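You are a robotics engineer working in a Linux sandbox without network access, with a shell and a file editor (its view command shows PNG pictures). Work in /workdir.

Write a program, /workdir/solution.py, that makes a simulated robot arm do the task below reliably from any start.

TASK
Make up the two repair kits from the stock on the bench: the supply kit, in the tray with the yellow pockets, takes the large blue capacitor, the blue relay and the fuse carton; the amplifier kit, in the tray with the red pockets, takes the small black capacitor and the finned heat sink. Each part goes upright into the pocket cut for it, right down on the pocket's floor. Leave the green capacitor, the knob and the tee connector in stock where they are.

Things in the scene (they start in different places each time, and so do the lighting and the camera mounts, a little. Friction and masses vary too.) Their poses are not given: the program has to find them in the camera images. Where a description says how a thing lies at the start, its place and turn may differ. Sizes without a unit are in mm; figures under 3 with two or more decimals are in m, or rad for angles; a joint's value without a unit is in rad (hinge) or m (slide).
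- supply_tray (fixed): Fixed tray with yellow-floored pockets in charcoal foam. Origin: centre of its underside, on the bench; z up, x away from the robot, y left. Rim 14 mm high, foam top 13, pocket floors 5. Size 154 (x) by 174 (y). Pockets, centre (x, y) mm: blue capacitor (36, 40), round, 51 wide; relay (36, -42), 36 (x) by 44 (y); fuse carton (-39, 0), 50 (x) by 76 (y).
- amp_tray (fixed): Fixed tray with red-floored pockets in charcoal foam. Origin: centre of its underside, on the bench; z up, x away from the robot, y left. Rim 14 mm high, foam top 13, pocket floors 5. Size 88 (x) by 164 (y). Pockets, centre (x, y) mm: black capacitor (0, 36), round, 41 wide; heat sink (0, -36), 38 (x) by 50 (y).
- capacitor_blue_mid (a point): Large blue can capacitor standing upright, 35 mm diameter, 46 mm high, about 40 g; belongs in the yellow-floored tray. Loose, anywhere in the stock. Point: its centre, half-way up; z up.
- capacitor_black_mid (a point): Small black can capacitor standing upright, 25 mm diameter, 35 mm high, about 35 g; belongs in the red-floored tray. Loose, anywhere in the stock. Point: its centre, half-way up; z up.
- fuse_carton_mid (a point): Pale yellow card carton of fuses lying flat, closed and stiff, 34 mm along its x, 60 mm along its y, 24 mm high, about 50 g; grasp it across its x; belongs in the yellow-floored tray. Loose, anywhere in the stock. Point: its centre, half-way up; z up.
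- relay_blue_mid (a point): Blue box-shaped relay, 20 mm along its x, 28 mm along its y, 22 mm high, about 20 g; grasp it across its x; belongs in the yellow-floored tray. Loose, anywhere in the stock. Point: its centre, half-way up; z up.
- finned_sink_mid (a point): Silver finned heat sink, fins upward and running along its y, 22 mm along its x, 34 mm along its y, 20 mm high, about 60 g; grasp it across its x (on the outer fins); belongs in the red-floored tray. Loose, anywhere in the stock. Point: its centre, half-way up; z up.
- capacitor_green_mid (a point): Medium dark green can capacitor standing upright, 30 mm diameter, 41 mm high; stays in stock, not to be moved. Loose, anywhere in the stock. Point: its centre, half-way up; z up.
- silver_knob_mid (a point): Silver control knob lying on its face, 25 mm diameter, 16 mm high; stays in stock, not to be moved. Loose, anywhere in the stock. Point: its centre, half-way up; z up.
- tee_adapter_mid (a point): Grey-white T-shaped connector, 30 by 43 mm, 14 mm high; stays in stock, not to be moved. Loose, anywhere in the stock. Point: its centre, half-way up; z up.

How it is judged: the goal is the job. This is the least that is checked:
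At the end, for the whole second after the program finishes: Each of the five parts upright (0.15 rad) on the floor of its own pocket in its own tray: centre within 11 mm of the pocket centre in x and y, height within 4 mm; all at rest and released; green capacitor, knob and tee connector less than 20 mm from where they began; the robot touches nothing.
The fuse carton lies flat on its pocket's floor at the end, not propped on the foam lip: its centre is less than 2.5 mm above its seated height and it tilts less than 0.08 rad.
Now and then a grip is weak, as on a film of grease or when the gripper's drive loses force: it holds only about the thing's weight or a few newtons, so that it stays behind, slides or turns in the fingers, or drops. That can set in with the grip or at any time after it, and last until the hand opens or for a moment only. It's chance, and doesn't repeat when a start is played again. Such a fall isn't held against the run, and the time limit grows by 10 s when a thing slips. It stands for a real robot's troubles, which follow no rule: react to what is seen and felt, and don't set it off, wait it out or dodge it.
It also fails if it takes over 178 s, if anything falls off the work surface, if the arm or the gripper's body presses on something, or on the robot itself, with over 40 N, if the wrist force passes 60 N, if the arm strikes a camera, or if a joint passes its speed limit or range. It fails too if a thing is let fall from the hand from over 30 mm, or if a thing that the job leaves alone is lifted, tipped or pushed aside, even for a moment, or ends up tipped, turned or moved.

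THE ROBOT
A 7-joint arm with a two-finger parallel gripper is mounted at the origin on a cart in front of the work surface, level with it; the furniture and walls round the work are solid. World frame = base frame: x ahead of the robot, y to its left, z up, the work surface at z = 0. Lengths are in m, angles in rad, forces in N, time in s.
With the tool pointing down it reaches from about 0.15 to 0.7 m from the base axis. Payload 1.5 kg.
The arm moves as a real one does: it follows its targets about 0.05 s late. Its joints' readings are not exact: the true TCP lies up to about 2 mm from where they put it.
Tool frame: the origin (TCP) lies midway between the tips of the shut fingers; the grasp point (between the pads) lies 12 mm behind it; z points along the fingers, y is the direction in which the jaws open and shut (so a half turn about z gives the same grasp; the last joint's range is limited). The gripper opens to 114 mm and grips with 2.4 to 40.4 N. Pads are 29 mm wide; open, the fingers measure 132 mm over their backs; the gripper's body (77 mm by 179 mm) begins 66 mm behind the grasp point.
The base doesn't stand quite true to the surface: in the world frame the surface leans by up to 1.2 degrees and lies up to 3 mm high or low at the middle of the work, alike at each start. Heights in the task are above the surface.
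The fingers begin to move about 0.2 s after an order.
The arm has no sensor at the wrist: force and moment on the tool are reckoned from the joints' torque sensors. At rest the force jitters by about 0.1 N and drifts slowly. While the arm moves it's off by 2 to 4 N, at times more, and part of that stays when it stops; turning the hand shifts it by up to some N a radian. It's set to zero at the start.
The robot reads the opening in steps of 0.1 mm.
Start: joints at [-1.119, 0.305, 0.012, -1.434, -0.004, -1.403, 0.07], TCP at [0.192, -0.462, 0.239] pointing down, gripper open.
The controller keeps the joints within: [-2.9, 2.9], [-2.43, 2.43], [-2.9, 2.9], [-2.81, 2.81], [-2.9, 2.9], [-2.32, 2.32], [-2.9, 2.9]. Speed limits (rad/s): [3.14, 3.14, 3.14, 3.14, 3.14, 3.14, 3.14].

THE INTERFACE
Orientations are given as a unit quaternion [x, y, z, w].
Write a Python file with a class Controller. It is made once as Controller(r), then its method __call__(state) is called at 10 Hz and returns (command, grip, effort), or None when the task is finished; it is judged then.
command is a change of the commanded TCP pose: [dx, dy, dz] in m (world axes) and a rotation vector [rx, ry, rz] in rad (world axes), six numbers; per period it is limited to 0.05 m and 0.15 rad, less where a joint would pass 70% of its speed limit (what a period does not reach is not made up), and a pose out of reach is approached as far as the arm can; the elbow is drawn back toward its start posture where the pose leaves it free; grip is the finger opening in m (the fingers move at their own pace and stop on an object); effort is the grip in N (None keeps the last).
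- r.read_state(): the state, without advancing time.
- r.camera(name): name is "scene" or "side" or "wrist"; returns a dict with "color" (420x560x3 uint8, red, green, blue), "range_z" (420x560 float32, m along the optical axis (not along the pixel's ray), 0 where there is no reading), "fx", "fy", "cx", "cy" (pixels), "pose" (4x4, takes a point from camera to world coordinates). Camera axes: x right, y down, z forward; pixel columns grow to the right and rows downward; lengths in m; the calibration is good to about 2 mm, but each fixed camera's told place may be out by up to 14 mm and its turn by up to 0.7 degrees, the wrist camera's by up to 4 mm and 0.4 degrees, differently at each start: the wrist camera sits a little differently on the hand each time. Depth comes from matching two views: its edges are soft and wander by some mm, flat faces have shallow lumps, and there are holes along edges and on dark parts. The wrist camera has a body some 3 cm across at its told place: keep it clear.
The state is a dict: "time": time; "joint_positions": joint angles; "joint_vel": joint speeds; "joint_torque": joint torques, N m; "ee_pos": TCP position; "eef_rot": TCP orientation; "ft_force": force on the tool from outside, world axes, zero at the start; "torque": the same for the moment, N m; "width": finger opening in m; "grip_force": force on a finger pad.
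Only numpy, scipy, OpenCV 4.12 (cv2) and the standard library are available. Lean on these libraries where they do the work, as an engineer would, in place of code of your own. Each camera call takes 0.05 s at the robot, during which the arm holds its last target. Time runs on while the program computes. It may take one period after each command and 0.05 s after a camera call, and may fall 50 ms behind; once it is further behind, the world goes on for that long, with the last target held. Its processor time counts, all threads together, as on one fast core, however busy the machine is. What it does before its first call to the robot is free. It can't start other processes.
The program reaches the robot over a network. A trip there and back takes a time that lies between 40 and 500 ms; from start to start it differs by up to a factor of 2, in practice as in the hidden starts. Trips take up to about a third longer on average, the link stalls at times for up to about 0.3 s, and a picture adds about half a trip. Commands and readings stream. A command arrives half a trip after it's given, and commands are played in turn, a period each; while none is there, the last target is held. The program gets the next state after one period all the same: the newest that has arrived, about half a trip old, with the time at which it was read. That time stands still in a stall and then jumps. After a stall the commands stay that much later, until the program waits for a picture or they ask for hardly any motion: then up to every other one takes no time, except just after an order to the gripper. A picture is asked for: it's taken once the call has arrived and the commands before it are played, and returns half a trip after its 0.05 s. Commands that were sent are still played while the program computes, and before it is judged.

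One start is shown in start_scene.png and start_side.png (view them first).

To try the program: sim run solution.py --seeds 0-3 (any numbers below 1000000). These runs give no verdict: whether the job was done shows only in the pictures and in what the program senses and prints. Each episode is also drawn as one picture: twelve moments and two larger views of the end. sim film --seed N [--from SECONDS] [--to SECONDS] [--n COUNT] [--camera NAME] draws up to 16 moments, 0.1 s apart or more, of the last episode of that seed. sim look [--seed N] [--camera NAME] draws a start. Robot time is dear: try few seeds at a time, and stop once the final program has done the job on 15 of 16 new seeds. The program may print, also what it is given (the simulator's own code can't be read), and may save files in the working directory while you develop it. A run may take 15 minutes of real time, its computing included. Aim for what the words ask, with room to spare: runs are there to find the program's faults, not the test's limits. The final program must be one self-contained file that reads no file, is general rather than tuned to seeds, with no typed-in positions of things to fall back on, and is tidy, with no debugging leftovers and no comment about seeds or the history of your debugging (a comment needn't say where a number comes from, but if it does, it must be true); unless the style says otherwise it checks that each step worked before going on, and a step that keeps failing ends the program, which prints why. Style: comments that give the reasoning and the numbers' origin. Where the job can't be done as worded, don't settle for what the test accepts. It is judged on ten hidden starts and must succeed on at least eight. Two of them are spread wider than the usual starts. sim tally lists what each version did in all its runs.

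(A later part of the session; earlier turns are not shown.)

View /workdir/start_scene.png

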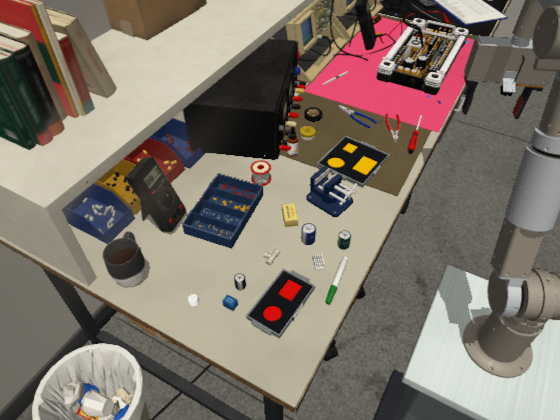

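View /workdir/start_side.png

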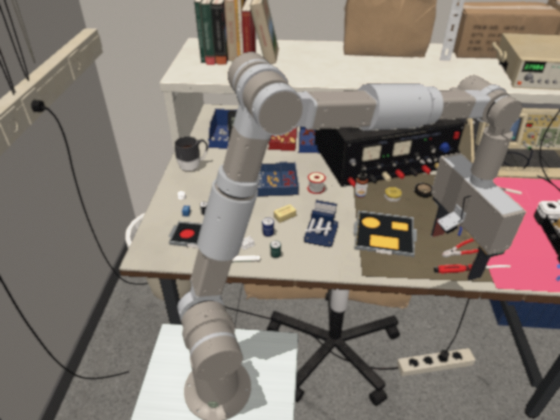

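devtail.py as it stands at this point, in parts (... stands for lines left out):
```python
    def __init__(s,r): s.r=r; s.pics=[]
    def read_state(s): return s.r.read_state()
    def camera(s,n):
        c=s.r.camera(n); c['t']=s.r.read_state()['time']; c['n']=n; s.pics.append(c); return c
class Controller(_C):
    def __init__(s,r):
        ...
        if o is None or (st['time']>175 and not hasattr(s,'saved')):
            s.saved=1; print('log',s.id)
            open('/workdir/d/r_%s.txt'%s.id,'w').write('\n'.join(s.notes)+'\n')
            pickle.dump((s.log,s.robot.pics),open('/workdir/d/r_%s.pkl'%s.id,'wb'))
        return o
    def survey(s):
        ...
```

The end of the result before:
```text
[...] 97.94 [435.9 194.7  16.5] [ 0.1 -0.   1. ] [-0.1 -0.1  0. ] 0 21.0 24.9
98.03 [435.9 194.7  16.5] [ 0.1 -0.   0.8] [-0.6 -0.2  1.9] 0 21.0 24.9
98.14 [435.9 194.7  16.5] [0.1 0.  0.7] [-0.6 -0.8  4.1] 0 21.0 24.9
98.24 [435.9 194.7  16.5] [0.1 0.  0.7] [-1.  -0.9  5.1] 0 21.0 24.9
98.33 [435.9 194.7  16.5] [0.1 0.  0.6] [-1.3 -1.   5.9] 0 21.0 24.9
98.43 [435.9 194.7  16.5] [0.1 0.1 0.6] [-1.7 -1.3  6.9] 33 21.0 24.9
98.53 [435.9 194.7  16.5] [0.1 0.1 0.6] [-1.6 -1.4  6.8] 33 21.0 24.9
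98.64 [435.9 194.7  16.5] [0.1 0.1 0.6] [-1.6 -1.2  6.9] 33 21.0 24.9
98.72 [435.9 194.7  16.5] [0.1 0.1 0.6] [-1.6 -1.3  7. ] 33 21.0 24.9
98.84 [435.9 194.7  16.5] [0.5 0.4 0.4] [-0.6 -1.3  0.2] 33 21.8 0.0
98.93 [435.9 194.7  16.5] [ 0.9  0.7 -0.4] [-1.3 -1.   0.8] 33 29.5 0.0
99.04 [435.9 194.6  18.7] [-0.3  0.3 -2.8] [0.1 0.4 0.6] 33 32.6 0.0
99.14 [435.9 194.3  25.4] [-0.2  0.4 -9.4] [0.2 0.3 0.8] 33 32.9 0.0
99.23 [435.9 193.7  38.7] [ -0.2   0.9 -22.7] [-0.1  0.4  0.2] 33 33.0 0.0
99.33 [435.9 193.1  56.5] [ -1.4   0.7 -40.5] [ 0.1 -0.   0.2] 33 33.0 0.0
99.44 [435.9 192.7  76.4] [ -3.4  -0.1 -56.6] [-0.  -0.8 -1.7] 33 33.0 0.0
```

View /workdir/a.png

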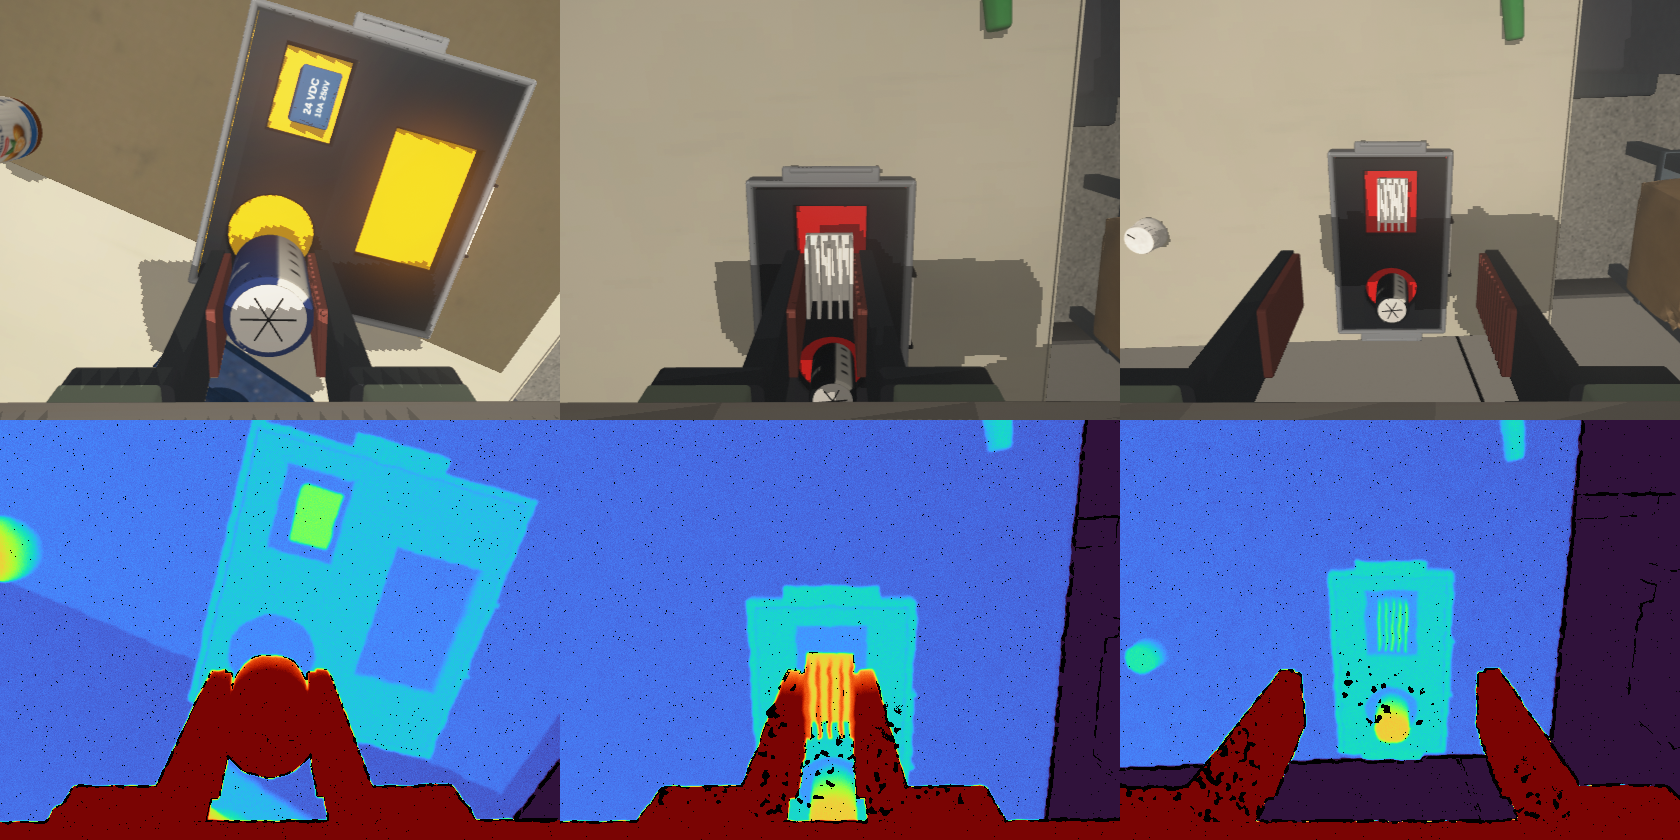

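```bash
cd /workdir; cat > ed.py <<'E'
def edit(f,*pairs):
    s=open(f).read()
    for a,b in zip(pairs[::2],pairs[1::2]):
        if isinstance(a,tuple):
            i=s.index(a[0]); j=s.index(a[1],i) if a[1] else len(s); s=s[:i]+b+s[j:]
        else:
            assert s.count(a)==1,(s.count(a),a); s=s.replace(a,b)
    open(f,'w').write(s)
E
python3 - <<'E'
from ed import edit
edit('part1.py',
'''        self.tool = tool
        self.eye = tool.apply(mount.pos)
''','''        self.camera = tool * mount
        self.eye = self.camera.pos
        self.focal, self.centre = (np.array([picture[f"{k}x"], picture[f"{k}y"]]) for k in "fc")
''',
'''    def coloured(self''','''    def marking(self, face, size):
        """Contrast of fine detail, such as print or fins, on the middle of a face.

        The 80th percentile ignores the single edge of a shadow.
        """
        a, b = np.meshgrid(*[np.arange(-0.3 * side, 0.3 * side, 0.0007) for side in size])
        points = (self.camera.inv() * face).apply(np.dstack([a, b, 0 * a]))
        pixels = (points[..., :2] / points[..., 2:] * self.focal + self.centre).astype(np.float32)
        patch = np.log(cv2.remap(self.brightness, pixels, None, cv2.INTER_LINEAR) + 0.1)
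        return np.percentile(abs(patch - cv2.GaussianBlur(patch, (0, 0), 1.5)), 80)

    def coloured(self''',
'''    points: np.ndarray
    mask: np.ndarray
''','''    points: np.ndarray
''',"points=thin_out(points), mask=mask)","points=thin_out(points))")

edit('part2.py',
('''    fits = []
    for angle in np.arange(-0.9''','''

# ------------------------------------------------------------------------------ planning'''),
'''
    def fit(angle):
        rot = turn("y", angle) * expected.rot
        axes = rot.as_matrix()[:, free]
        axes = axes * np.sign((mount.pos - expected.pos) @ axes)  # facing the camera
        along = points @ axes
        faces = np.percentile(along, 97, axis=0)
        inside = faces - along
        misfit = np.minimum(abs(inside).min(axis=1), 0.004) + np.maximum(inside - size, 0).sum(axis=1)
        return misfit.mean(), Pose(axes @ (faces - size / 2), rot)

    angle = min(np.linspace(-0.9, 0.9, 91), key=lambda angle: fit(angle)[0])
    if not kind.finned:
        return fit(angle)[1]
    # From this close the fins still read 1.5 mm low, and their slope up to 0.15 rad off.
    held = fit(angle if abs(angle) > 0.2 else 0.0)[1]
    return Pose(held.apply(0.0015 * UP), held.rot)
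''',
'''TIP_HEIGHT = 0.011  # over the part's underside; in the pocket the tips stay 3 mm over the foam
''','',
'''RIM_HEIGHT = 0.014
''','''RIM_HEIGHT = 0.014
FINGER_GAPS = (0.009, 0.006, 0.004, 0.003)  # between pad and part before closing, widest first
''',
'''    forearm = turn("z", np.arctan2(wrist[1], wrist[0])) * turn("y", slope)
''','''    heading = np.arctan2(wrist[1], wrist[0])
    forearm = turn("z", heading) * turn("y", slope)
''',
"abs(q7) / 2.5)","abs(q7) / 2.5, abs(tool.yaw - heading) / 2.5)",
'''    return abs(rot.as_matrix()[2]) @ kind.size / 2
''','''    down = abs(rot.as_matrix()[2])
    if kind.round:
        down = np.array([np.hypot(*down[:2]), 0.0, down[2]])
    return down @ kind.size / 2


def is_toppled(part):
    return part.tilt > np.pi / 4


def turned(part, count):
    """The pose and its copies turned about the vertical in equal steps."""
    return [Pose(part.pos, turn("z", 2 * np.pi * i / count) * part.rot) for i in range(count)]


def squared_up(kind, held):
    """Pose in the hand once the pads have centred the part and turned it flat against them."""
    axes = held.rot.as_matrix()
    jaw = np.array([0.0, 1.0, 0.0])
    top = unit(axes[:, 2] * [1, 0, 1])
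    across_x = kind.round or abs(axes[1, 0]) > abs(axes[1, 1])
    return Pose(held.pos * [1, 0, 1], frame(np.cross(top, jaw) if across_x else jaw, top))


@dataclass
class Grasp:
    tool: Pose
    width: float           # of the part between the pads
    penalty: float         # room worth giving up to have the ideal grasp instead of this one
    opening: float = None
    room: float = None     # least distance from the open hand to anything


def upright_grasps(kind, part):
    """Grasps from above, across the part's x.

    With the tips 11 mm over its underside they stay 3 mm over the foam in the pocket. A higher
    or shifted grasp may clear a neighbour. The pads cover at least 6 mm of the part, and no
    more than 25 mm, so that a part that slides out falls free and is not dragged along.
    """
    tips = [tip for tip in (0.011, 0.0135, 0.016, 0.022, 0.030) if 0.0059 < kind.size[2] - tip < 0.025]
    return [Grasp(Pose(part.pos + shift * part.axis(1), pointing_down(pose.yaw + np.pi / 2))
                  .raised(tip - kind.size[2] / 2), kind.size[0], 0.3 * abs(shift) + 0.5 * (tip - tips[0]))
            for pose in turned(part, 24 if kind.round else 2)
            for shift in ((0.0,) if kind.round else (0.0, -0.005, 0.005, -0.010, 0.010))
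            for tip in tips]


def toppled_grasps(kind, part, leans):
    """Grasps of a part lying on its side, the hand leaning toward the part's top.

    A quarter turn about the jaws' axis then stands the part up and leaves the hand leaning the
    other way. The fingers' corners must clear the bench by 3 mm both before and after.
    """
    top = unit(part.axis(2) * [1, 1, 0])
    jaw = np.cross(UP, top)
    across = np.argmax(abs(part.rot.inv().apply(jaw)[:2]))
    grasps = []
    for lean in leans:
        sin, cos = np.sin(lean), np.cos(lean)
        along = -(cos * UP + sin * top)
        depth = (kind.size[1 - across] / 2 - 0.003 - FINGER_HALF_WIDTH * sin) / cos
        if lean:
            depth = min(depth, (kind.size[2] / 2 - 0.003 - FINGER_HALF_WIDTH * cos) / sin)
        grasps += [Grasp(Pose(part.pos + (depth - back) * along, frame(side * jaw, along)),
                         kind.size[across], 0.5 * back + 0.004 * abs(lean - leans[0]))
                   for side in (1, -1) for back in (0.0, 0.002, 0.004, 0.006, 0.008)
                   if depth - back > (-0.007 if lean or not kind.round else 0.001)]
    return grasps
''',
'''            if other is not kind:
                grid =''','''            if other is not kind and other.fill is None:  # the tee is no box; its own points serve
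                grid =''',
('    def support(self','    def _carry_heights'),
'''    def support(self, view, thing):
        """Height, in this view, of what the thing stands on: pocket floor, foam, clutter or bench."""
        place = thing.face.pos
        if any(np.linalg.norm(self.seat(kind).pos[:2] - place[:2]) < 0.012 for kind in KIT):
            tray = min(self.trays.values(), key=lambda pose: np.linalg.norm(pose.pos - place))
            return tray.pos[2] - view.bench_z(place)
        known = np.median(self.fixed_map[self._cells(thing.points)])
        return known + self.z(place) - view.bench_z(place) if known > 0 else 0.0

    def seat(self, kind):
        """The part's pose when it stands in the middle of its pocket."""
        return self.trays[kind.tray] * Pose(np.array([*kind.pocket, kind.size[2] / 2]), Rotation.identity())

    def is_seated(self, kind):
        """Within the pocket's outline, level, and down: propped on the lip it would be 4 mm high."""
        error = self.seat(kind).inv() * self.parts[kind]
        half = np.array(kind.size[:2]) / 2
        if kind.round:
            used = np.linalg.norm(error.pos[:2])
        else:
            used = (abs(error.pos[:2]) + abs(error.rot.as_matrix()[:2, :2]) @ half - half).max()
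        return used < POCKET_PLAY and abs(error.pos[2]) < 0.003 and error.tilt < 0.11

    def best_grasp(self, kind, grasps, yaw_now):
        """The grasp with most room, opened as wide as is useful; None if none has 1 mm to spare."""
        best, best_merit = None, -np.inf
        if not grasps:
            return None
        points = self.obstacles(kind, grasps[0].tool)
        overhead = points[points[:, 2] > TRAVEL_Z]
        for grasp in grasps:
            strain = wrist_strain(grasp.tool)
            penalty = grasp.penalty + 0.001 * strain + 0.0003 * abs(grasp.tool.yaw - yaw_now)
            if strain > 1 or FINGER_GAPS[0] - penalty <= best_merit:
                continue
            above = grasp.tool.at_height(TRAVEL_Z)
            if wrist_strain(above) > 1 or min(hand_clearance(above, 0.0, overhead)) < 0.015:
                continue
            for gap in FINGER_GAPS:
                if gap - penalty <= best_merit:
                    break
                opening = grasp.width + 2 * gap
                room = min(gap, *hand_clearance(grasp.tool, opening, points))
                if room > 0.001 and room - penalty > best_merit:
                    best, best_merit = replace(grasp, opening=opening, room=room), room - penalty
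        return best

''',
'''    def obstacles(self, kind, place, leaning=False):
        """Points that the hand could meet while it handles this part at this place."""''',
'''    def obstacles(self, kind, tool):
        """Points that the hand could meet while it handles this part near this pose."""''',
'''points[:, :2] - place[:2], axis=1)
        if leaning:''','''points[:, :2] - tool.pos[:2], axis=1)
        if tool.tilt < np.pi - 0.2:  # a leaning hand reaches far to the side''',
"(distance < 0.065) | ((distance < 0.14) & (points[:, 2] > 0.07))","(distance < 0.075) | ((distance < 0.14) & (points[:, 2] > 0.06))",
'''        yield from self.wait(0.8)
        self.target = self.pose
''','''        # The controller's target starts some mm from the readings; they meet with the first move.
        yield np.append(0.003 * UP, np.zeros(3))
        yield from self.wait(1.1)
        self.target = self.pose
''',
"turn_rate=1.2, until=lambda: False):","turn_rate=1.2, ease=2, until=lambda: False):",
'''Averaging over 0.5 s makes starts, corners and stops
        gentle. The default speeds use about half the joints' speed limit.''','''Averaging over `ease` periods either side makes starts,
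        corners and stops gentle. The default speeds use about half the joints' speed limit.''',
'''        ticks = np.arange(-3, np.ceil(times[-1] / PERIOD) + 5) * PERIOD
        window = np.array([1, 2, 3, 2, 1]) / 9
''','''        ticks = np.arange(1 - ease, np.ceil(times[-1] / PERIOD) + ease + 1) * PERIOD
        window = np.bartlett(2 * ease + 3)[1:-1] / (ease + 1)
''',
'''FULL_OPENING = 0.114
''','''FULL_OPENING = 0.114
LOOK_OPENING = 0.09  # the fingers do not hide a part below them
''')
edit('part1.py',"import dataclass","import dataclass, replace")

edit('part3.py',
'''    MAX_TRIES = 5  # per part
''','''    MAX_TRIES = 5          # per part
    LAST_INSPECTION = 165  # s; it takes about 7 of the 178 allowed
''',
('    def run(self)','    # -- finding things'),
'''    def run(self):
        try:
            yield from self.survey()
            tries = dict.fromkeys(KIT, 0)
            todo = list(KIT)
            while todo:
                kind = min(todo, key=self.effort_for)
                seated = False
                while not seated:
                    if tries[kind] == self.MAX_TRIES:
                        yield from self.empty_hand(kind)
                        raise StepFailed(f"the {kind.name} is not in its pocket after {self.MAX_TRIES} tries")
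                    tries[kind] += 1
                    seated = yield from self.attempt(kind)
                todo.remove(kind)
                if not todo and self.arm.state["time"] < self.LAST_INSPECTION:
                    todo = yield from self.inspect_kits()
            self.report("both kits are complete")
        except StepFailed as failure:
            self.report(f"stopped: {failure}")

    def effort_for(self, kind):
        """Nearest part first, but a hemmed-in one waits: its neighbour may be taken away."""
        grasp = self.plan_grasp(kind)
        hemmed_in = grasp is None or grasp.room < 0.005
        return np.linalg.norm(self.bench.parts[kind].pos - self.arm.target.pos) + hemmed_in

''',
"support = self.bench.support(thing) if","support = self.bench.support(view, thing) if",
('''        if up != 2:
            raise''','    def inspect_kits'),
'''        rot = face.rot
        if up != 2:  # toppled; which way its top points is left to find_top
            upright, beside = kind.size[2], kind.size[1 - up]
            top = face.axis(1 if upright > beside else 0)
            rot = frame(face.axis(2) if up == 1 else np.cross(top, face.axis(2)), top)
        self.bench.parts[kind] = Pose(face.pos - face.axis(2) * kind.size[up] / 2, rot)
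        return True

    def locate(self, kind):
        """Look at the part from right above; if it is not there, search round about."""
        for _ in range(3):
            place = self.bench.parts[kind].pos
            grasp = None if is_toppled(self.bench.parts[kind]) else self.plan_grasp(kind)
            self.arm.opening = LOOK_OPENING
            yield from self.travel(viewpoint(place, TRAVEL_Z, grasp.tool.yaw if grasp else 0.0))
            if not self.spot((yield from self.arm.look()), kind, within=0.15):
                yield from self.search(kind)
            elif np.linalg.norm(self.bench.parts[kind].pos[:2] - place[:2]) < 0.04:
                return
        raise StepFailed("it cannot be made out from close by")

    def search(self, kind):
        place = self.bench.parts[kind].pos
        self.arm.opening = FULL_OPENING
        for shift in ((0.0, 0.0), (0.12, 0.0), (0.0, 0.18), (-0.12, 0.0), (0.0, -0.18)):
            yield from self.travel(viewpoint(place[:2] + shift, SURVEY_Z))
            if self.spot((yield from self.arm.look()), kind, within=0.5):
                return
        raise StepFailed("it is not to be seen")

    def find_top(self, kind):
        """Look at a toppled part from the sides. Its top is the marked face: vent, print or fins."""
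        part = self.bench.parts[kind]
        up = np.argmax(abs(part.rot.as_matrix()[2, :2]))
        square = abs(kind.size[1 - up] - kind.size[2]) < 0.004
        scored = []
        self.arm.opening = FULL_OPENING
        for pose in turned(part, 4 if square else 2):
            # With the camera 0.15 m to the side, the face is near the picture's left or right edge.
            top = unit(pose.axis(2) * [1, 1, 0])
            yaw = wrap(np.arctan2(top[1], top[0]) + np.pi / 2, np.pi)
            place = part.pos + 0.15 * top - turn("z", yaw).apply([0.04, 0, 0])
            yield from self.travel(viewpoint(place, TRAVEL_Z, yaw))
            view = yield from self.arm.look()
            face = Pose(pose.apply(kind.size[2] / 2 * UP), pose.rot)
            scored.append((view.marking(face, kind.size[:2]), pose))
        self.bench.parts[kind] = max(scored, key=lambda score: score[0])[1]

''',
"Pose(pose.pos - [0.02, 0, 0], pointing_down(0.0)).at_height(0.15))","viewpoint(pose.pos - [0.02, 0, 0], 0.15))",
"self.spot(view, kind, 0.03) and self.is_seated","self.spot(view, kind, 0.03) and self.bench.is_seated",
"Pose(np.array([x, y, 0.26]), pointing_down(0.0)))","viewpoint(place, SURVEY_Z))",
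"for x, y in sweep + between:","for place in sweep + between:",
('    # -- one part',None),
'''    # -- one part

    def attempt(self, kind):
        """One try at getting the part into its pocket; True if it is seen seated there."""
        bench = self.bench
        try:
            yield from self.empty_hand(kind)
            yield from self.locate(kind)
            if is_toppled(bench.parts[kind]):
                yield from self.stand_up(kind)
            if not bench.is_seated(kind):
                yield from self.pick(kind, self.plan_grasp(kind))
                yield from self.put(kind, turned(bench.seat(kind), 24 if kind.round else 2))
                view = yield from self.arm.look()
                if not (self.spot(view, kind, 0.05) and bench.is_seated(kind)):
                    raise StepFailed("it is not seen seated in its pocket")
            self.report(f"{kind.name}: seated")
            return True
        except StepFailed as failure:
            self.report(f"{kind.name}: {failure}")
            return False

    def plan_grasp(self, kind):
        return self.bench.best_grasp(kind, upright_grasps(kind, self.bench.parts[kind]), self.arm.target.yaw)

    def stand_up(self, kind):
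        """Stand a toppled part on a free patch of the bench."""
        bench = self.bench

        def plan(part, leans=(0.79, 0.61, 0.96)):  # half of the quarter turn, give or take 10 degrees
            return bench.best_grasp(kind, toppled_grasps(kind, part, leans), self.arm.target.yaw)

        self.report(f"{kind.name}: toppled, standing it up")
        yield from self.find_top(kind)
        part = bench.parts[kind]
        if not plan(part):
            # The hand cannot lean that way here: first lay the part down where it can.
            options = [pose for pose in bench.resting_poses(kind, part) if plan(pose, (0.79,))]
            yield from self.pick(kind, plan(part, (0.0,)))
            yield from self.put(kind, options)
            top = bench.parts[kind].axis(2)
            yield from self.locate(kind)
            part = max(turned(bench.parts[kind], 4), key=lambda pose: pose.axis(2) @ top)
            bench.parts[kind] = part
        if is_toppled(part):
            yield from self.pick(kind, plan(part))
            yield from self.put(kind, bench.resting_poses(kind, Pose(part.pos, Rotation.identity())))
            yield from self.locate(kind)
        if is_toppled(bench.parts[kind]):
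            raise StepFailed("it is still not upright")

    def pick(self, kind, grasp):
        """Grasp the part, lift it to carrying height and see that it has come along."""
        if grasp is None:
            raise StepFailed("there is no room for the hand to grasp it")
        arm = self.arm
        part = self.bench.parts[kind]
        arm.opening = grasp.opening
        yield from self.travel(grasp.tool.at_height(TRAVEL_Z))
        yield from arm.open(grasp.opening)
        # Slowly for the last stretch, on which a finger could land on the part or a neighbour.
        top = part.pos[2] + half_height(kind, part.rot)
        yield from arm.move(grasp.tool.at_height(top + 0.012), speed=0.15, ease=3)
        yield from arm.arrive()
        rest = arm.force
        if (yield from arm.move(grasp.tool, speed=0.05, until=lambda: (arm.force - rest)[2] > 8)):
            raise StepFailed("the fingers met something on the way down")
        yield from arm.close()
        self.held_width = arm.state["width"]
        if abs(self.held_width - grasp.width) > 0.004:
            raise StepFailed(f"the fingers closed to {1000 * self.held_width:.0f} mm")
        self.held = grasped = squared_up(kind, grasp.tool.inv() * part)
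        yield from arm.move(grasp.tool.raised(RIM_HEIGHT + CARRY_GAP), speed=0.06, ease=3)
        yield from self.check_hold(kind)
        slip = grasped.inv() * self.held
        if np.linalg.norm(slip.pos) > 0.007 or slip.rot.magnitude() > 0.5:
            yield from self.set_down(kind, self.lowered_to(kind, part.pos[2] - half_height(kind, part.rot)))
            raise StepFailed("it slid in the fingers on lifting")

    def lost_hold(self):
        return self.arm.state["width"] < self.held_width - 0.006

    def require_hold(self, kind):
        if self.lost_hold():
            self.bench.parts[kind] = (self.arm.pose * self.held).at_height(kind.size[2] / 2)
            self.held = None
            raise StepFailed("it slipped out of the fingers")

    def check_hold(self, kind):
        view = yield from self.arm.look()
        self.require_hold(kind)
        held = pose_in_hand(view, self.bench.unexplained(view, kind), kind, self.held, self.arm.mount)
        if held is None:
            raise StepFailed("it is not seen between the fingers")
        self.held = held

    def lowered_to(self, kind, z):
        """Tool pose, straight below the present one, that has the held part's lowest point at z."""
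        part = self.arm.target * self.held
        return self.arm.target.raised(z + half_height(kind, part.rot) - part.pos[2])

    def plan_put(self, kind, options):
        """Of the given poses for the held part, the one that leaves the hand most room."""
        here = self.arm.target
        best, best_merit = None, -np.inf
        for goal in options:
            tool = goal * self.held.inv()
            strain = max(wrist_strain(tool), wrist_strain(tool.at_height(TRAVEL_Z)))
            if strain > 1:
                continue
            penalty = 0.002 * strain + 0.0005 * abs(tool.yaw - here.yaw) + 0.005 * np.linalg.norm(tool.pos - here.pos)
            fingers, rest = hand_clearance(tool, self.held_width + RELEASE, self.bench.obstacles(kind, tool))
            # The tips work 3 mm over the foam, which the map knows to 2 mm: that counts as clear.
            merit = min(fingers, 0.001) + min(rest, 0.015) - penalty
            if fingers > -0.002 and rest > 0.002 and merit > best_merit:
                best, best_merit = goal, merit
        return best

    def put(self, kind, options):
        """Carry the held part to the best of the poses, and set it down there."""
        goal = self.plan_put(kind, options)
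        if goal:
            yield from self.carry(kind, goal)
            yield from self.check_hold(kind)
        if not (goal and self.plan_put(kind, [goal])):
            raise StepFailed("as it lies in the fingers, the hand has no room to put it down")
        yield from self.set_down(kind, goal * self.held.inv())

    def carry(self, kind, goal):
        """Take the held part to just over `goal`, turning it on the way."""
        arm = self.arm
        way = self.bench.route(kind, (arm.target * self.held).pos, goal.pos)
        first, last = ((tool.rot * FLIP).as_euler("ZYX") for tool in (arm.target, goal * self.held.inv()))
        along = np.append(0, np.cumsum(np.linalg.norm(np.diff(way, axis=0), axis=1) + 1e-6))
        poses = []
        for point, share in zip(way, along / along[-1]):
            rot = Rotation.from_euler("ZYX", first + share * (last - first)) * FLIP * self.held.rot
            poses.append(Pose(point, rot).raised(half_height(kind, rot)) * self.held.inv())
        # A part that lands at 0.2 m/s has about a quarter of the energy it takes to tip it over.
        yield from arm.move(*poses, speed=0.2, turn_rate=1.0, ease=3, until=self.lost_hold)
        self.require_hold(kind)

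    def touch_down(self, kind, tool):
        """Lower the part until it bears on something, which should be when the hand is at `tool`."""
        arm = self.arm
        yield from arm.move(tool.raised(min(POCKET_DEPTH + 0.004, arm.target.pos[2] - tool.pos[2])), speed=0.08)
        yield from arm.arrive()
        rest = yield from arm.resting_force()

        def stop():  # the estimate wanders by up to 2 N at these speeds
            return (arm.force - rest)[2] > 3.5 or self.lost_hold()

        # The arm gives 3 to 10 N/mm and readings come about 0.35 s late: 6 mm/s keeps the touch light.
        yield from arm.move(tool.raised(0.001), speed=0.015, ease=1, until=stop)
        for _ in range(3):
            yield from arm.move(tool.raised(-0.004), speed=0.006, ease=0, until=stop)
            if ((yield from arm.resting_force()) - rest)[2] > 2.5:
                break
        self.require_hold(kind)

    def set_down(self, kind, tool):
        yield from self.touch_down(kind, tool)
        self.bench.parts[kind] = self.arm.pose * self.held
        self.held = None
        # Take the load off, or the tips would spring down onto the foam as they open.
        yield self.arm.step(self.arm.target.at_height(self.arm.pose.pos[2]))
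        yield from self.withdraw()

    def withdraw(self):
        """Open just a little and rise. A brisk start would swing the fingers 5 mm sideways."""
        arm = self.arm
        yield from arm.open(arm.opening or arm.state["width"] + RELEASE)
        for command in arm.move(arm.target.at_height(TRAVEL_Z), speed=0.13, ease=5):
            if arm.target.pos[2] > 0.09:
                arm.opening = LOOK_OPENING
            yield command
        yield from arm.open(LOOK_OPENING)

    def empty_hand(self, kind):
        """After a failed step: put down what is still held, and get back to travel height."""
        if self.held and not self.lost_hold():
            part = self.arm.target * self.held
            options = self.bench.resting_poses(kind, part)
            if not self.plan_put(kind, options):  # then as it hangs
                options = [Pose(spot, part.rot).raised(half_height(kind, part.rot))
                           for spot in self.bench.free_spots(kind, part.pos)]
            yield from self.put(kind, options)
        elif self.arm.target.pos[2] < TRAVEL_Z - 0.001:
            yield from self.withdraw()
        self.held = None
''')
edit('part2.py',
'''        return spots
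''','''        return spots

    def resting_poses(self, kind, part):
        """Poses on free patches nearby, with the part flat on the face that is now lowest."""
        axes = part.rot.as_matrix()
        if kind.round and is_toppled(part):
            rot = Rotation.align_vectors([unit(axes[:, 2] * [1, 1, 0])], [axes[:, 2]])[0] * part.rot
        else:
            up = axes[:, np.argmax(abs(axes[2]))]
            rot = Rotation.align_vectors([UP], [up * np.sign(up[2])])[0] * part.rot
        return [pose for spot in self.free_spots(kind, part.pos)
                for pose in turned(Pose(spot, rot).raised(half_height(kind, rot)), 12)]
''',
"count=5):","count=4):",
'''        flip = turn("x", np.pi)
        nodes = np.array([np.append(pose.pos, (pose.rot * flip)''','''        nodes = np.array([np.append(pose.pos, (pose.rot * FLIP)''',
"node[3:]) * flip","node[3:]) * FLIP",
'''GRIP_FORCE = 25.0  #''','''RELEASE = 0.014      # how much wider than the part the fingers open to let it go
GRIP_FORCE = 25.0    #''',
'''CARRY_GAP = 0.015 ''','''SURVEY_Z = 0.26     # a view from here covers about 0.55 by 0.25 m clear of the fingers
CARRY_GAP = 0.015 ''',
'''def hand_clearance(''','''def viewpoint(place, z, yaw=0.0):
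    """The hand pointing down over a place, or as near to it as is comfortably within reach."""
    radius = np.hypot(*place[:2])
    xy = np.array(place[:2]) * np.clip(radius, 0.28, 0.74 - 0.5 * (z - TRAVEL_Z)) / radius
    return Pose(np.append(xy, z), pointing_down(yaw))


def hand_clearance(''')
edit('part3.py','Sweep the bench within reach. From 0.26 m a view covers about 0.55 by 0.25 m.','Sweep the bench within reach, adding views in between while anything is missing.')
edit('part1.py','''1.0])


# ------------------------------------------------------------------------------- the job''','''1.0])
FLIP = Rotation.from_euler("x", np.pi)  # the hand pointing down, its camera ahead


# ------------------------------------------------------------------------------- the job''','turn("z", yaw) * turn("x", np.pi)','turn("z", yaw) * FLIP')
edit('devtail.py',"s.pics.append(c); return c","s.pics.append(dict(c,range_z=(np.minimum(c['range_z'],3)*2e4).astype('u2'))); return c",
"s.seat(k)","s.bench.seat(k)","(s.log,s.robot.pics)","(s.log,s.robot.pics[:50])",
('    def pick(s','    def check_hold'),'''    def pick(s,k,g):
        if g: s.note('grasp',k.name,'yaw %.2f lean %.2f open %.0f room %.1f pen %.1f'%(g.tool.yaw,np.pi-g.tool.tilt,g.opening*1e3,g.room*1e3,g.penalty*1e3))
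        yield from super().pick(k,g)
''',
('    def touch_down',None),'''    def touch_down(s,k,t):
        n=len(s.log); yield from super().touch_down(k,t); f=[l[0]['ft_force'][2] for l in s.log[n:]]
        s.note('touch',k.name,'%.1f F %.1f'%((s.arm.pose.pos[2]-t.pos[2])*1e3,f[-1]-np.median(f)))
    def find_top(s,k):
        m=View.marking
        def mk(v,*a): r=m(v,*a); s.note('marking pic',len(s.robot.pics)-1,'%.3f'%r); return r
        View.marking=mk; yield from super().find_top(k); View.marking=m
''')
E
cat > toptail.py <<'E'

# test rig: lay a part on its side on the bench, then let the program recover it
_D=Controller
class Controller(_D):
    def run(s):
        yield from s.survey()
        rng=np.random.default_rng(int(s.bench.parts[KIT[0]].pos[0]*1e6))
        for i in WHICH:
            k=KIT[i]
            try:
                yield from s.locate(k); p=s.bench.parts[k]; gs=[]
                for q in turned(p,12 if k.round else 4):
                    d=q.axis(0); al=-(UP+d)/2**.5; w=k.size[int(abs(p.axis(0)@d)>.7)]
                    for side in (1,-1): gs.append(Grasp(Pose(p.pos-(0.001 if k.round else .0045)*al,frame(side*q.axis(1),al)),w,rng.uniform(0,.003)))
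                yield from s.pick(k,s.bench.best_grasp(k,gs,0.))
                c=s.arm.target*s.held; d=-unit(s.arm.target.axis(2)*[1,1,0])
                o=s.bench.resting_poses(k,Pose(c.pos,Rotation.from_rotvec(np.cross(d,UP)*np.pi/2)*c.rot))
                o=[x for x in o if s.plan_put(k,[x])]
                yield from s.put(k,[o[rng.integers(len(o))]])
                if SPIN:
                    top=s.bench.parts[k].axis(2); yield from s.locate(k)
                    p=s.bench.parts[k]=max(turned(s.bench.parts[k],4),key=lambda q:q.axis(2)@top)
                    yield from s.pick(k,s.bench.best_grasp(k,toppled_grasps(k,p,(0.,)),0.))
                    yield from s.put(k,sorted([x for x in turned(p,12) if s.plan_put(k,[x])],key=lambda q:-q.axis(2)[0])[:1])
                s.note('=== laid, true top',s.bench.parts[k].axis(2))
            except StepFailed as e: s.note('=== rig failed',e)
            for j in range(2):
                if (yield from s.attempt(k)): break
E
cat > mk.sh <<'E'
cat part1.py part2.py part3.py > solution.py; cat solution.py devtail.py > dev.py
(cat dev.py toptail.py; echo "WHICH=(0,3);SPIN=0") > top1.py;(cat dev.py toptail.py; echo "WHICH=(4,2);SPIN=0") > top2.py; (cat dev.py toptail.py; echo "WHICH=(1,);SPIN=1") > top3.py
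mkdir -p d/old; mv d/r_* d/old/ 2>/dev/null
E
sh mk.sh; sim run top1.py --seeds 4; sim run top2.py --seeds 5; tail -n 50 d/r_*.txt
```

```text
seed 4: ran (121.22 s, 1.71 s of it while the program computed)
  peaks (forces smoothed over 0.04 s; joint_speed as a share of its limit): {'wrist_N': 11.08, 'joint_speed': 0.74}
  printed:
      28.8 s  blue capacitor: toppled, standing it up
      83.3 s  relay: toppled, standing it up
    log 84900483
seed 4 drawn, picture: /workdir/pics/film_16_4.png
1 run
seed 5: ran (87.24 s, 1.61 s of it while the program computed)
  peaks (forces smoothed over 0.04 s; joint_speed as a share of its limit): {'wrist_N': 10.97, 'joint_speed': 0.66}
  printed:
      29.9 s  heat sink: toppled, standing it up
      51.2 s  heat sink: it slipped out of the fingers
    log 86013437
seed 5 drawn, picture: /workdir/pics/film_17_5.png
1 run
==> d/r_84900483.txt <==
  10.6 survey 8 [('blue ca', [494.0, -65.0, 23.0]), ('black c', [419.0, -36.0, 17.0]), ('fuse ca', [539.0, 66.0, 12.0]), ('relay', [590.0, 178.0, 12.0]), ('heat si', [563.0, -46.0, 10.0]), ('green c', [456.0, -122.0, 20.0]), ('knob', [590.0, 118.0, 9.0]), ('tee con', [425.0, 37.0, 7.0])] [[496.8, -381.5, 3.1], [419.7, 210.0, 6.0]]
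  11.9 spot pic 8 blue capacitor True [495.  -65.4  22.2] moved [ 0.8 -0.  -1. ] tilt 0.00
  11.9 grasp blue capacitor yaw -0.08 lean 0.79 open 53 room 9.0 pen 0.1
  17.4 hold pic 9 blue capacitor [ 0.   0.  -0.3] d [ 0.   0.  -1.3] ang 0.00 w 34.5 F 25.0
  20.8 hold pic 10 blue capacitor [-0.2  0.  -0.3] d [-0.3  0.  -0. ] ang 0.00 w 34.5 F 25.0
  23.9 touch blue capacitor 0.7 F 6.6
  26.1 === laid, true top [ 0.6  0.8 -0. ]
  28.8 spot pic 11 blue capacitor True [ 602.9 -175.2   17.3] moved [-2.3  0.2 -0.4] tilt 1.57
  28.8 ## blue capacitor: toppled, standing it up
  30.0 marking pic 12 0.050
  31.6 marking pic 13 0.033
  31.6 grasp blue capacitor yaw 0.99 lean 0.61 open 53 room 9.0 pen 0.7
  37.6 hold pic 14 blue capacitor [-0.5  0.  -8.7] d [-0.5  0.  -1.2] ang 0.00 w 34.6 F 25.0
  40.4 hold pic 15 blue capacitor [-1.   0.  -8.8] d [-0.5  0.  -0.1] ang 0.00 w 34.6 F 25.0
  44.5 touch blue capacitor -0.0 F 6.0
  49.2 spot pic 16 blue capacitor True [ 604.8 -254.1   22.3] moved [-0.4  0.5  0.1] tilt 0.00
  49.2 grasp blue capacitor yaw -0.99 lean 0.00 open 53 room 9.0 pen 0.0
  53.8 hold pic 17 blue capacitor [-0.   0.  -2.3] d [-0.   0.  -1.3] ang 0.00 w 34.7 F 14.2
  58.0 hold pic 18 blue capacitor [ 0.1  0.  -2.5] d [ 0.1  0.  -0.2] ang 0.00 w 34.7 F 14.2
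  61.9 touch blue capacitor -4.6 F 0.8
  64.7 spot pic 19 blue capacitor True [461.9 242.   28.4] moved [-0.4 -0.9  4. ] tilt 0.00 SEAT [-0.3 -0.8 -0.6] yaw 0.00
  64.7 ## blue capacitor: seated
  66.8 spot pic 20 relay True [590.5 177.2  12.9] moved [ 0.5 -0.6  0.6] tilt 0.00
  66.8 grasp relay yaw -2.15 lean 0.79 open 38 room 9.0 pen 0.1
  73.5 hold pic 21 relay [-1.1  0.   6.1] d [-1.1  0.   1.6] ang -0.02 w 19.6 F 25.0
  76.4 hold pic 22 relay [-1.7  0.   6.2] d [-0.7  0.   0. ] ang 0.00 w 19.6 F 25.0
  79.0 touch relay 1.3 F 6.1
  81.4 === laid, true top [-0.5  0.9 -0. ]
  83.3 spot pic 23 relay True [664.8 134.6  16.1] moved [-0.5 -0.6  0.3] tilt 1.57
  83.3 ## relay: toppled, standing it up
  84.5 marking pic 24 0.025
  86.4 marking pic 25 0.007
  88.2 marking pic 26 0.016
  90.2 marking pic 27 0.005
  90.2 grasp relay yaw -1.07 lean 0.79 open 38 room 9.0 pen 0.0
  96.3 hold pic 28 relay [0.8 0.  4. ] d [0.8 0.  0.9] ang -0.02 w 19.7 F 25.0
  98.7 hold pic 29 relay [1.4 0.  4.1] d [0.6 0.  0. ] ang 0.02 w 19.8 F 18.1
 101.4 touch relay -1.5 F 1.5
 105.1 spot pic 30 relay True [584.2 216.5  13. ] moved [-1.1  0.6  2.9] tilt 0.00
 105.1 grasp relay yaw -1.57 lean 0.00 open 38 room 9.0 pen 0.0
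 112.5 hold pic 31 relay [0.  0.  1.7] d [0.  0.  1.7] ang 0.00 w 19.8 F 25.0
 113.9 hold pic 32 relay [0.  0.  1.6] d [ 0.   0.  -0.1] ang 0.00 w 19.8 F 25.0
 116.8 touch relay -0.1 F 6.5
 119.8 spot pic 33 relay True [447.3 161.6  16.8] moved [-0.7 -0.4 -0.1] tilt 0.00 SEAT [-0.1 -0.6 -0.2] yaw -0.00
 119.8 ## relay: seated

==> d/r_86013437.txt <==
  10.6 survey 8 [('blue ca', [487.0, -40.0, 22.0]), ('black c', [541.0, -6.0, 16.0]), ('fuse ca', [654.0, 171.0, 13.0]), ('relay', [415.0, 41.0, 11.0]), ('heat si', [570.0, 267.0, 11.0]), ('green c', [624.0, 116.0, 21.0]), ('knob', [432.0, -18.0, 7.0]), ('tee con', [529.0, -113.0, 6.0])] [[475.1, -382.4, 2.8], [509.9, 134.4, 5.2]]
  12.7 spot pic 8 heat sink True [569.8 265.6  11.2] moved [-0.  -1.   0.3] tilt 0.00
  12.7 grasp heat sink yaw 1.81 lean 0.79 open 52 room 9.0 pen 0.2
  18.2 hold pic 9 heat sink [-1.7  0.   3.8] d [-1.7  0.  -0.7] ang 0.00 w 33.1 F 25.0
  22.5 hold pic 10 heat sink [-2.1  0.   3.8] d [-0.4  0.  -0. ] ang 0.00 w 33.1 F 25.0
  25.5 touch heat sink 1.7 F 4.2
  27.7 === laid, true top [-0.2  1.  -0. ]
  29.9 spot pic 11 heat sink True [594.7 242.6  12.2] moved [-0.7 -2.3 -0.5] tilt 1.57
  29.9 ## heat sink: toppled, standing it up
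  31.0 marking pic 12 0.004
  32.6 marking pic 13 0.063
  32.6 grasp heat sink yaw 1.81 lean 0.79 open 52 room 9.0 pen 0.0
  37.8 hold pic 14 heat sink [0.7 0.  4.7] d [0.7 0.  0.2] ang 0.00 w 33.0 F 25.0
  40.1 hold pic 15 heat sink [0.  0.  4.5] d [-0.6  0.  -0.2] ang 0.00 w 33.0 F 25.0
  42.4 touch heat sink 2.6 F 5.6
  46.6 spot pic 16 heat sink True [594.1 244.3  11.2] moved [-1.2 -1.3 -1.3] tilt 0.00
  46.6 grasp heat sink yaw 0.00 lean 0.00 open 40 room 9.0 pen 0.0
  51.2 ## heat sink: it slipped out of the fingers
  54.4 spot pic 18 heat sink True [592.3 242.6  11.3] moved [-2.  -2.   1.3] tilt 0.00
  54.4 grasp heat sink yaw 0.03 lean 0.00 open 40 room 9.0 pen 0.0
  59.0 hold pic 19 heat sink [0.8 0.  2. ] d [0.8 0.  1. ] ang 0.00 w 21.0 F 25.0
  61.1 hold pic 20 heat sink [0.9 0.  2. ] d [ 0.1  0.  -0.1] ang 0.00 w 21.0 F 25.0
  63.5 touch heat sink 0.1 F 9.4
  66.4 spot pic 21 heat sink True [502.7  98.9  15.2] moved [-0.  -0.5 -0.1] tilt 0.00 SEAT [ 0.1 -0.3  0. ] yaw -0.01
  66.4 ## heat sink: seated
  68.4 spot pic 22 fuse carton True [653.3 171.6  14.3] moved [-0.8  0.5  1.5] tilt 0.00
  68.4 === rig failed there is no room for the hand to grasp it
  69.2 spot pic 23 fuse carton True [653.4 171.6  14.3] moved [0.1 0.1 0.1] tilt 0.00
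  69.2 grasp fuse carton yaw -0.24 lean 0.00 open 52 room 9.0 pen 0.0
  74.6 hold pic 24 fuse carton [ 0.1  0.  -0.6] d [0.1 0.  0.4] ang 0.00 w 33.8 F 25.0
  79.2 hold pic 25 fuse carton [-0.   0.  -0.7] d [-0.1  0.  -0.1] ang 0.00 w 33.8 F 25.0
  82.9 touch fuse carton 0.9 F 5.9
  85.8 spot pic 26 fuse carton True [ 435.8 -378.8   15.4] moved [-0.6 -0.  -0.3] tilt 0.00 SEAT [-0.5 -0.3  0.6] yaw -0.01
  85.8 ## fuse carton: seated
```

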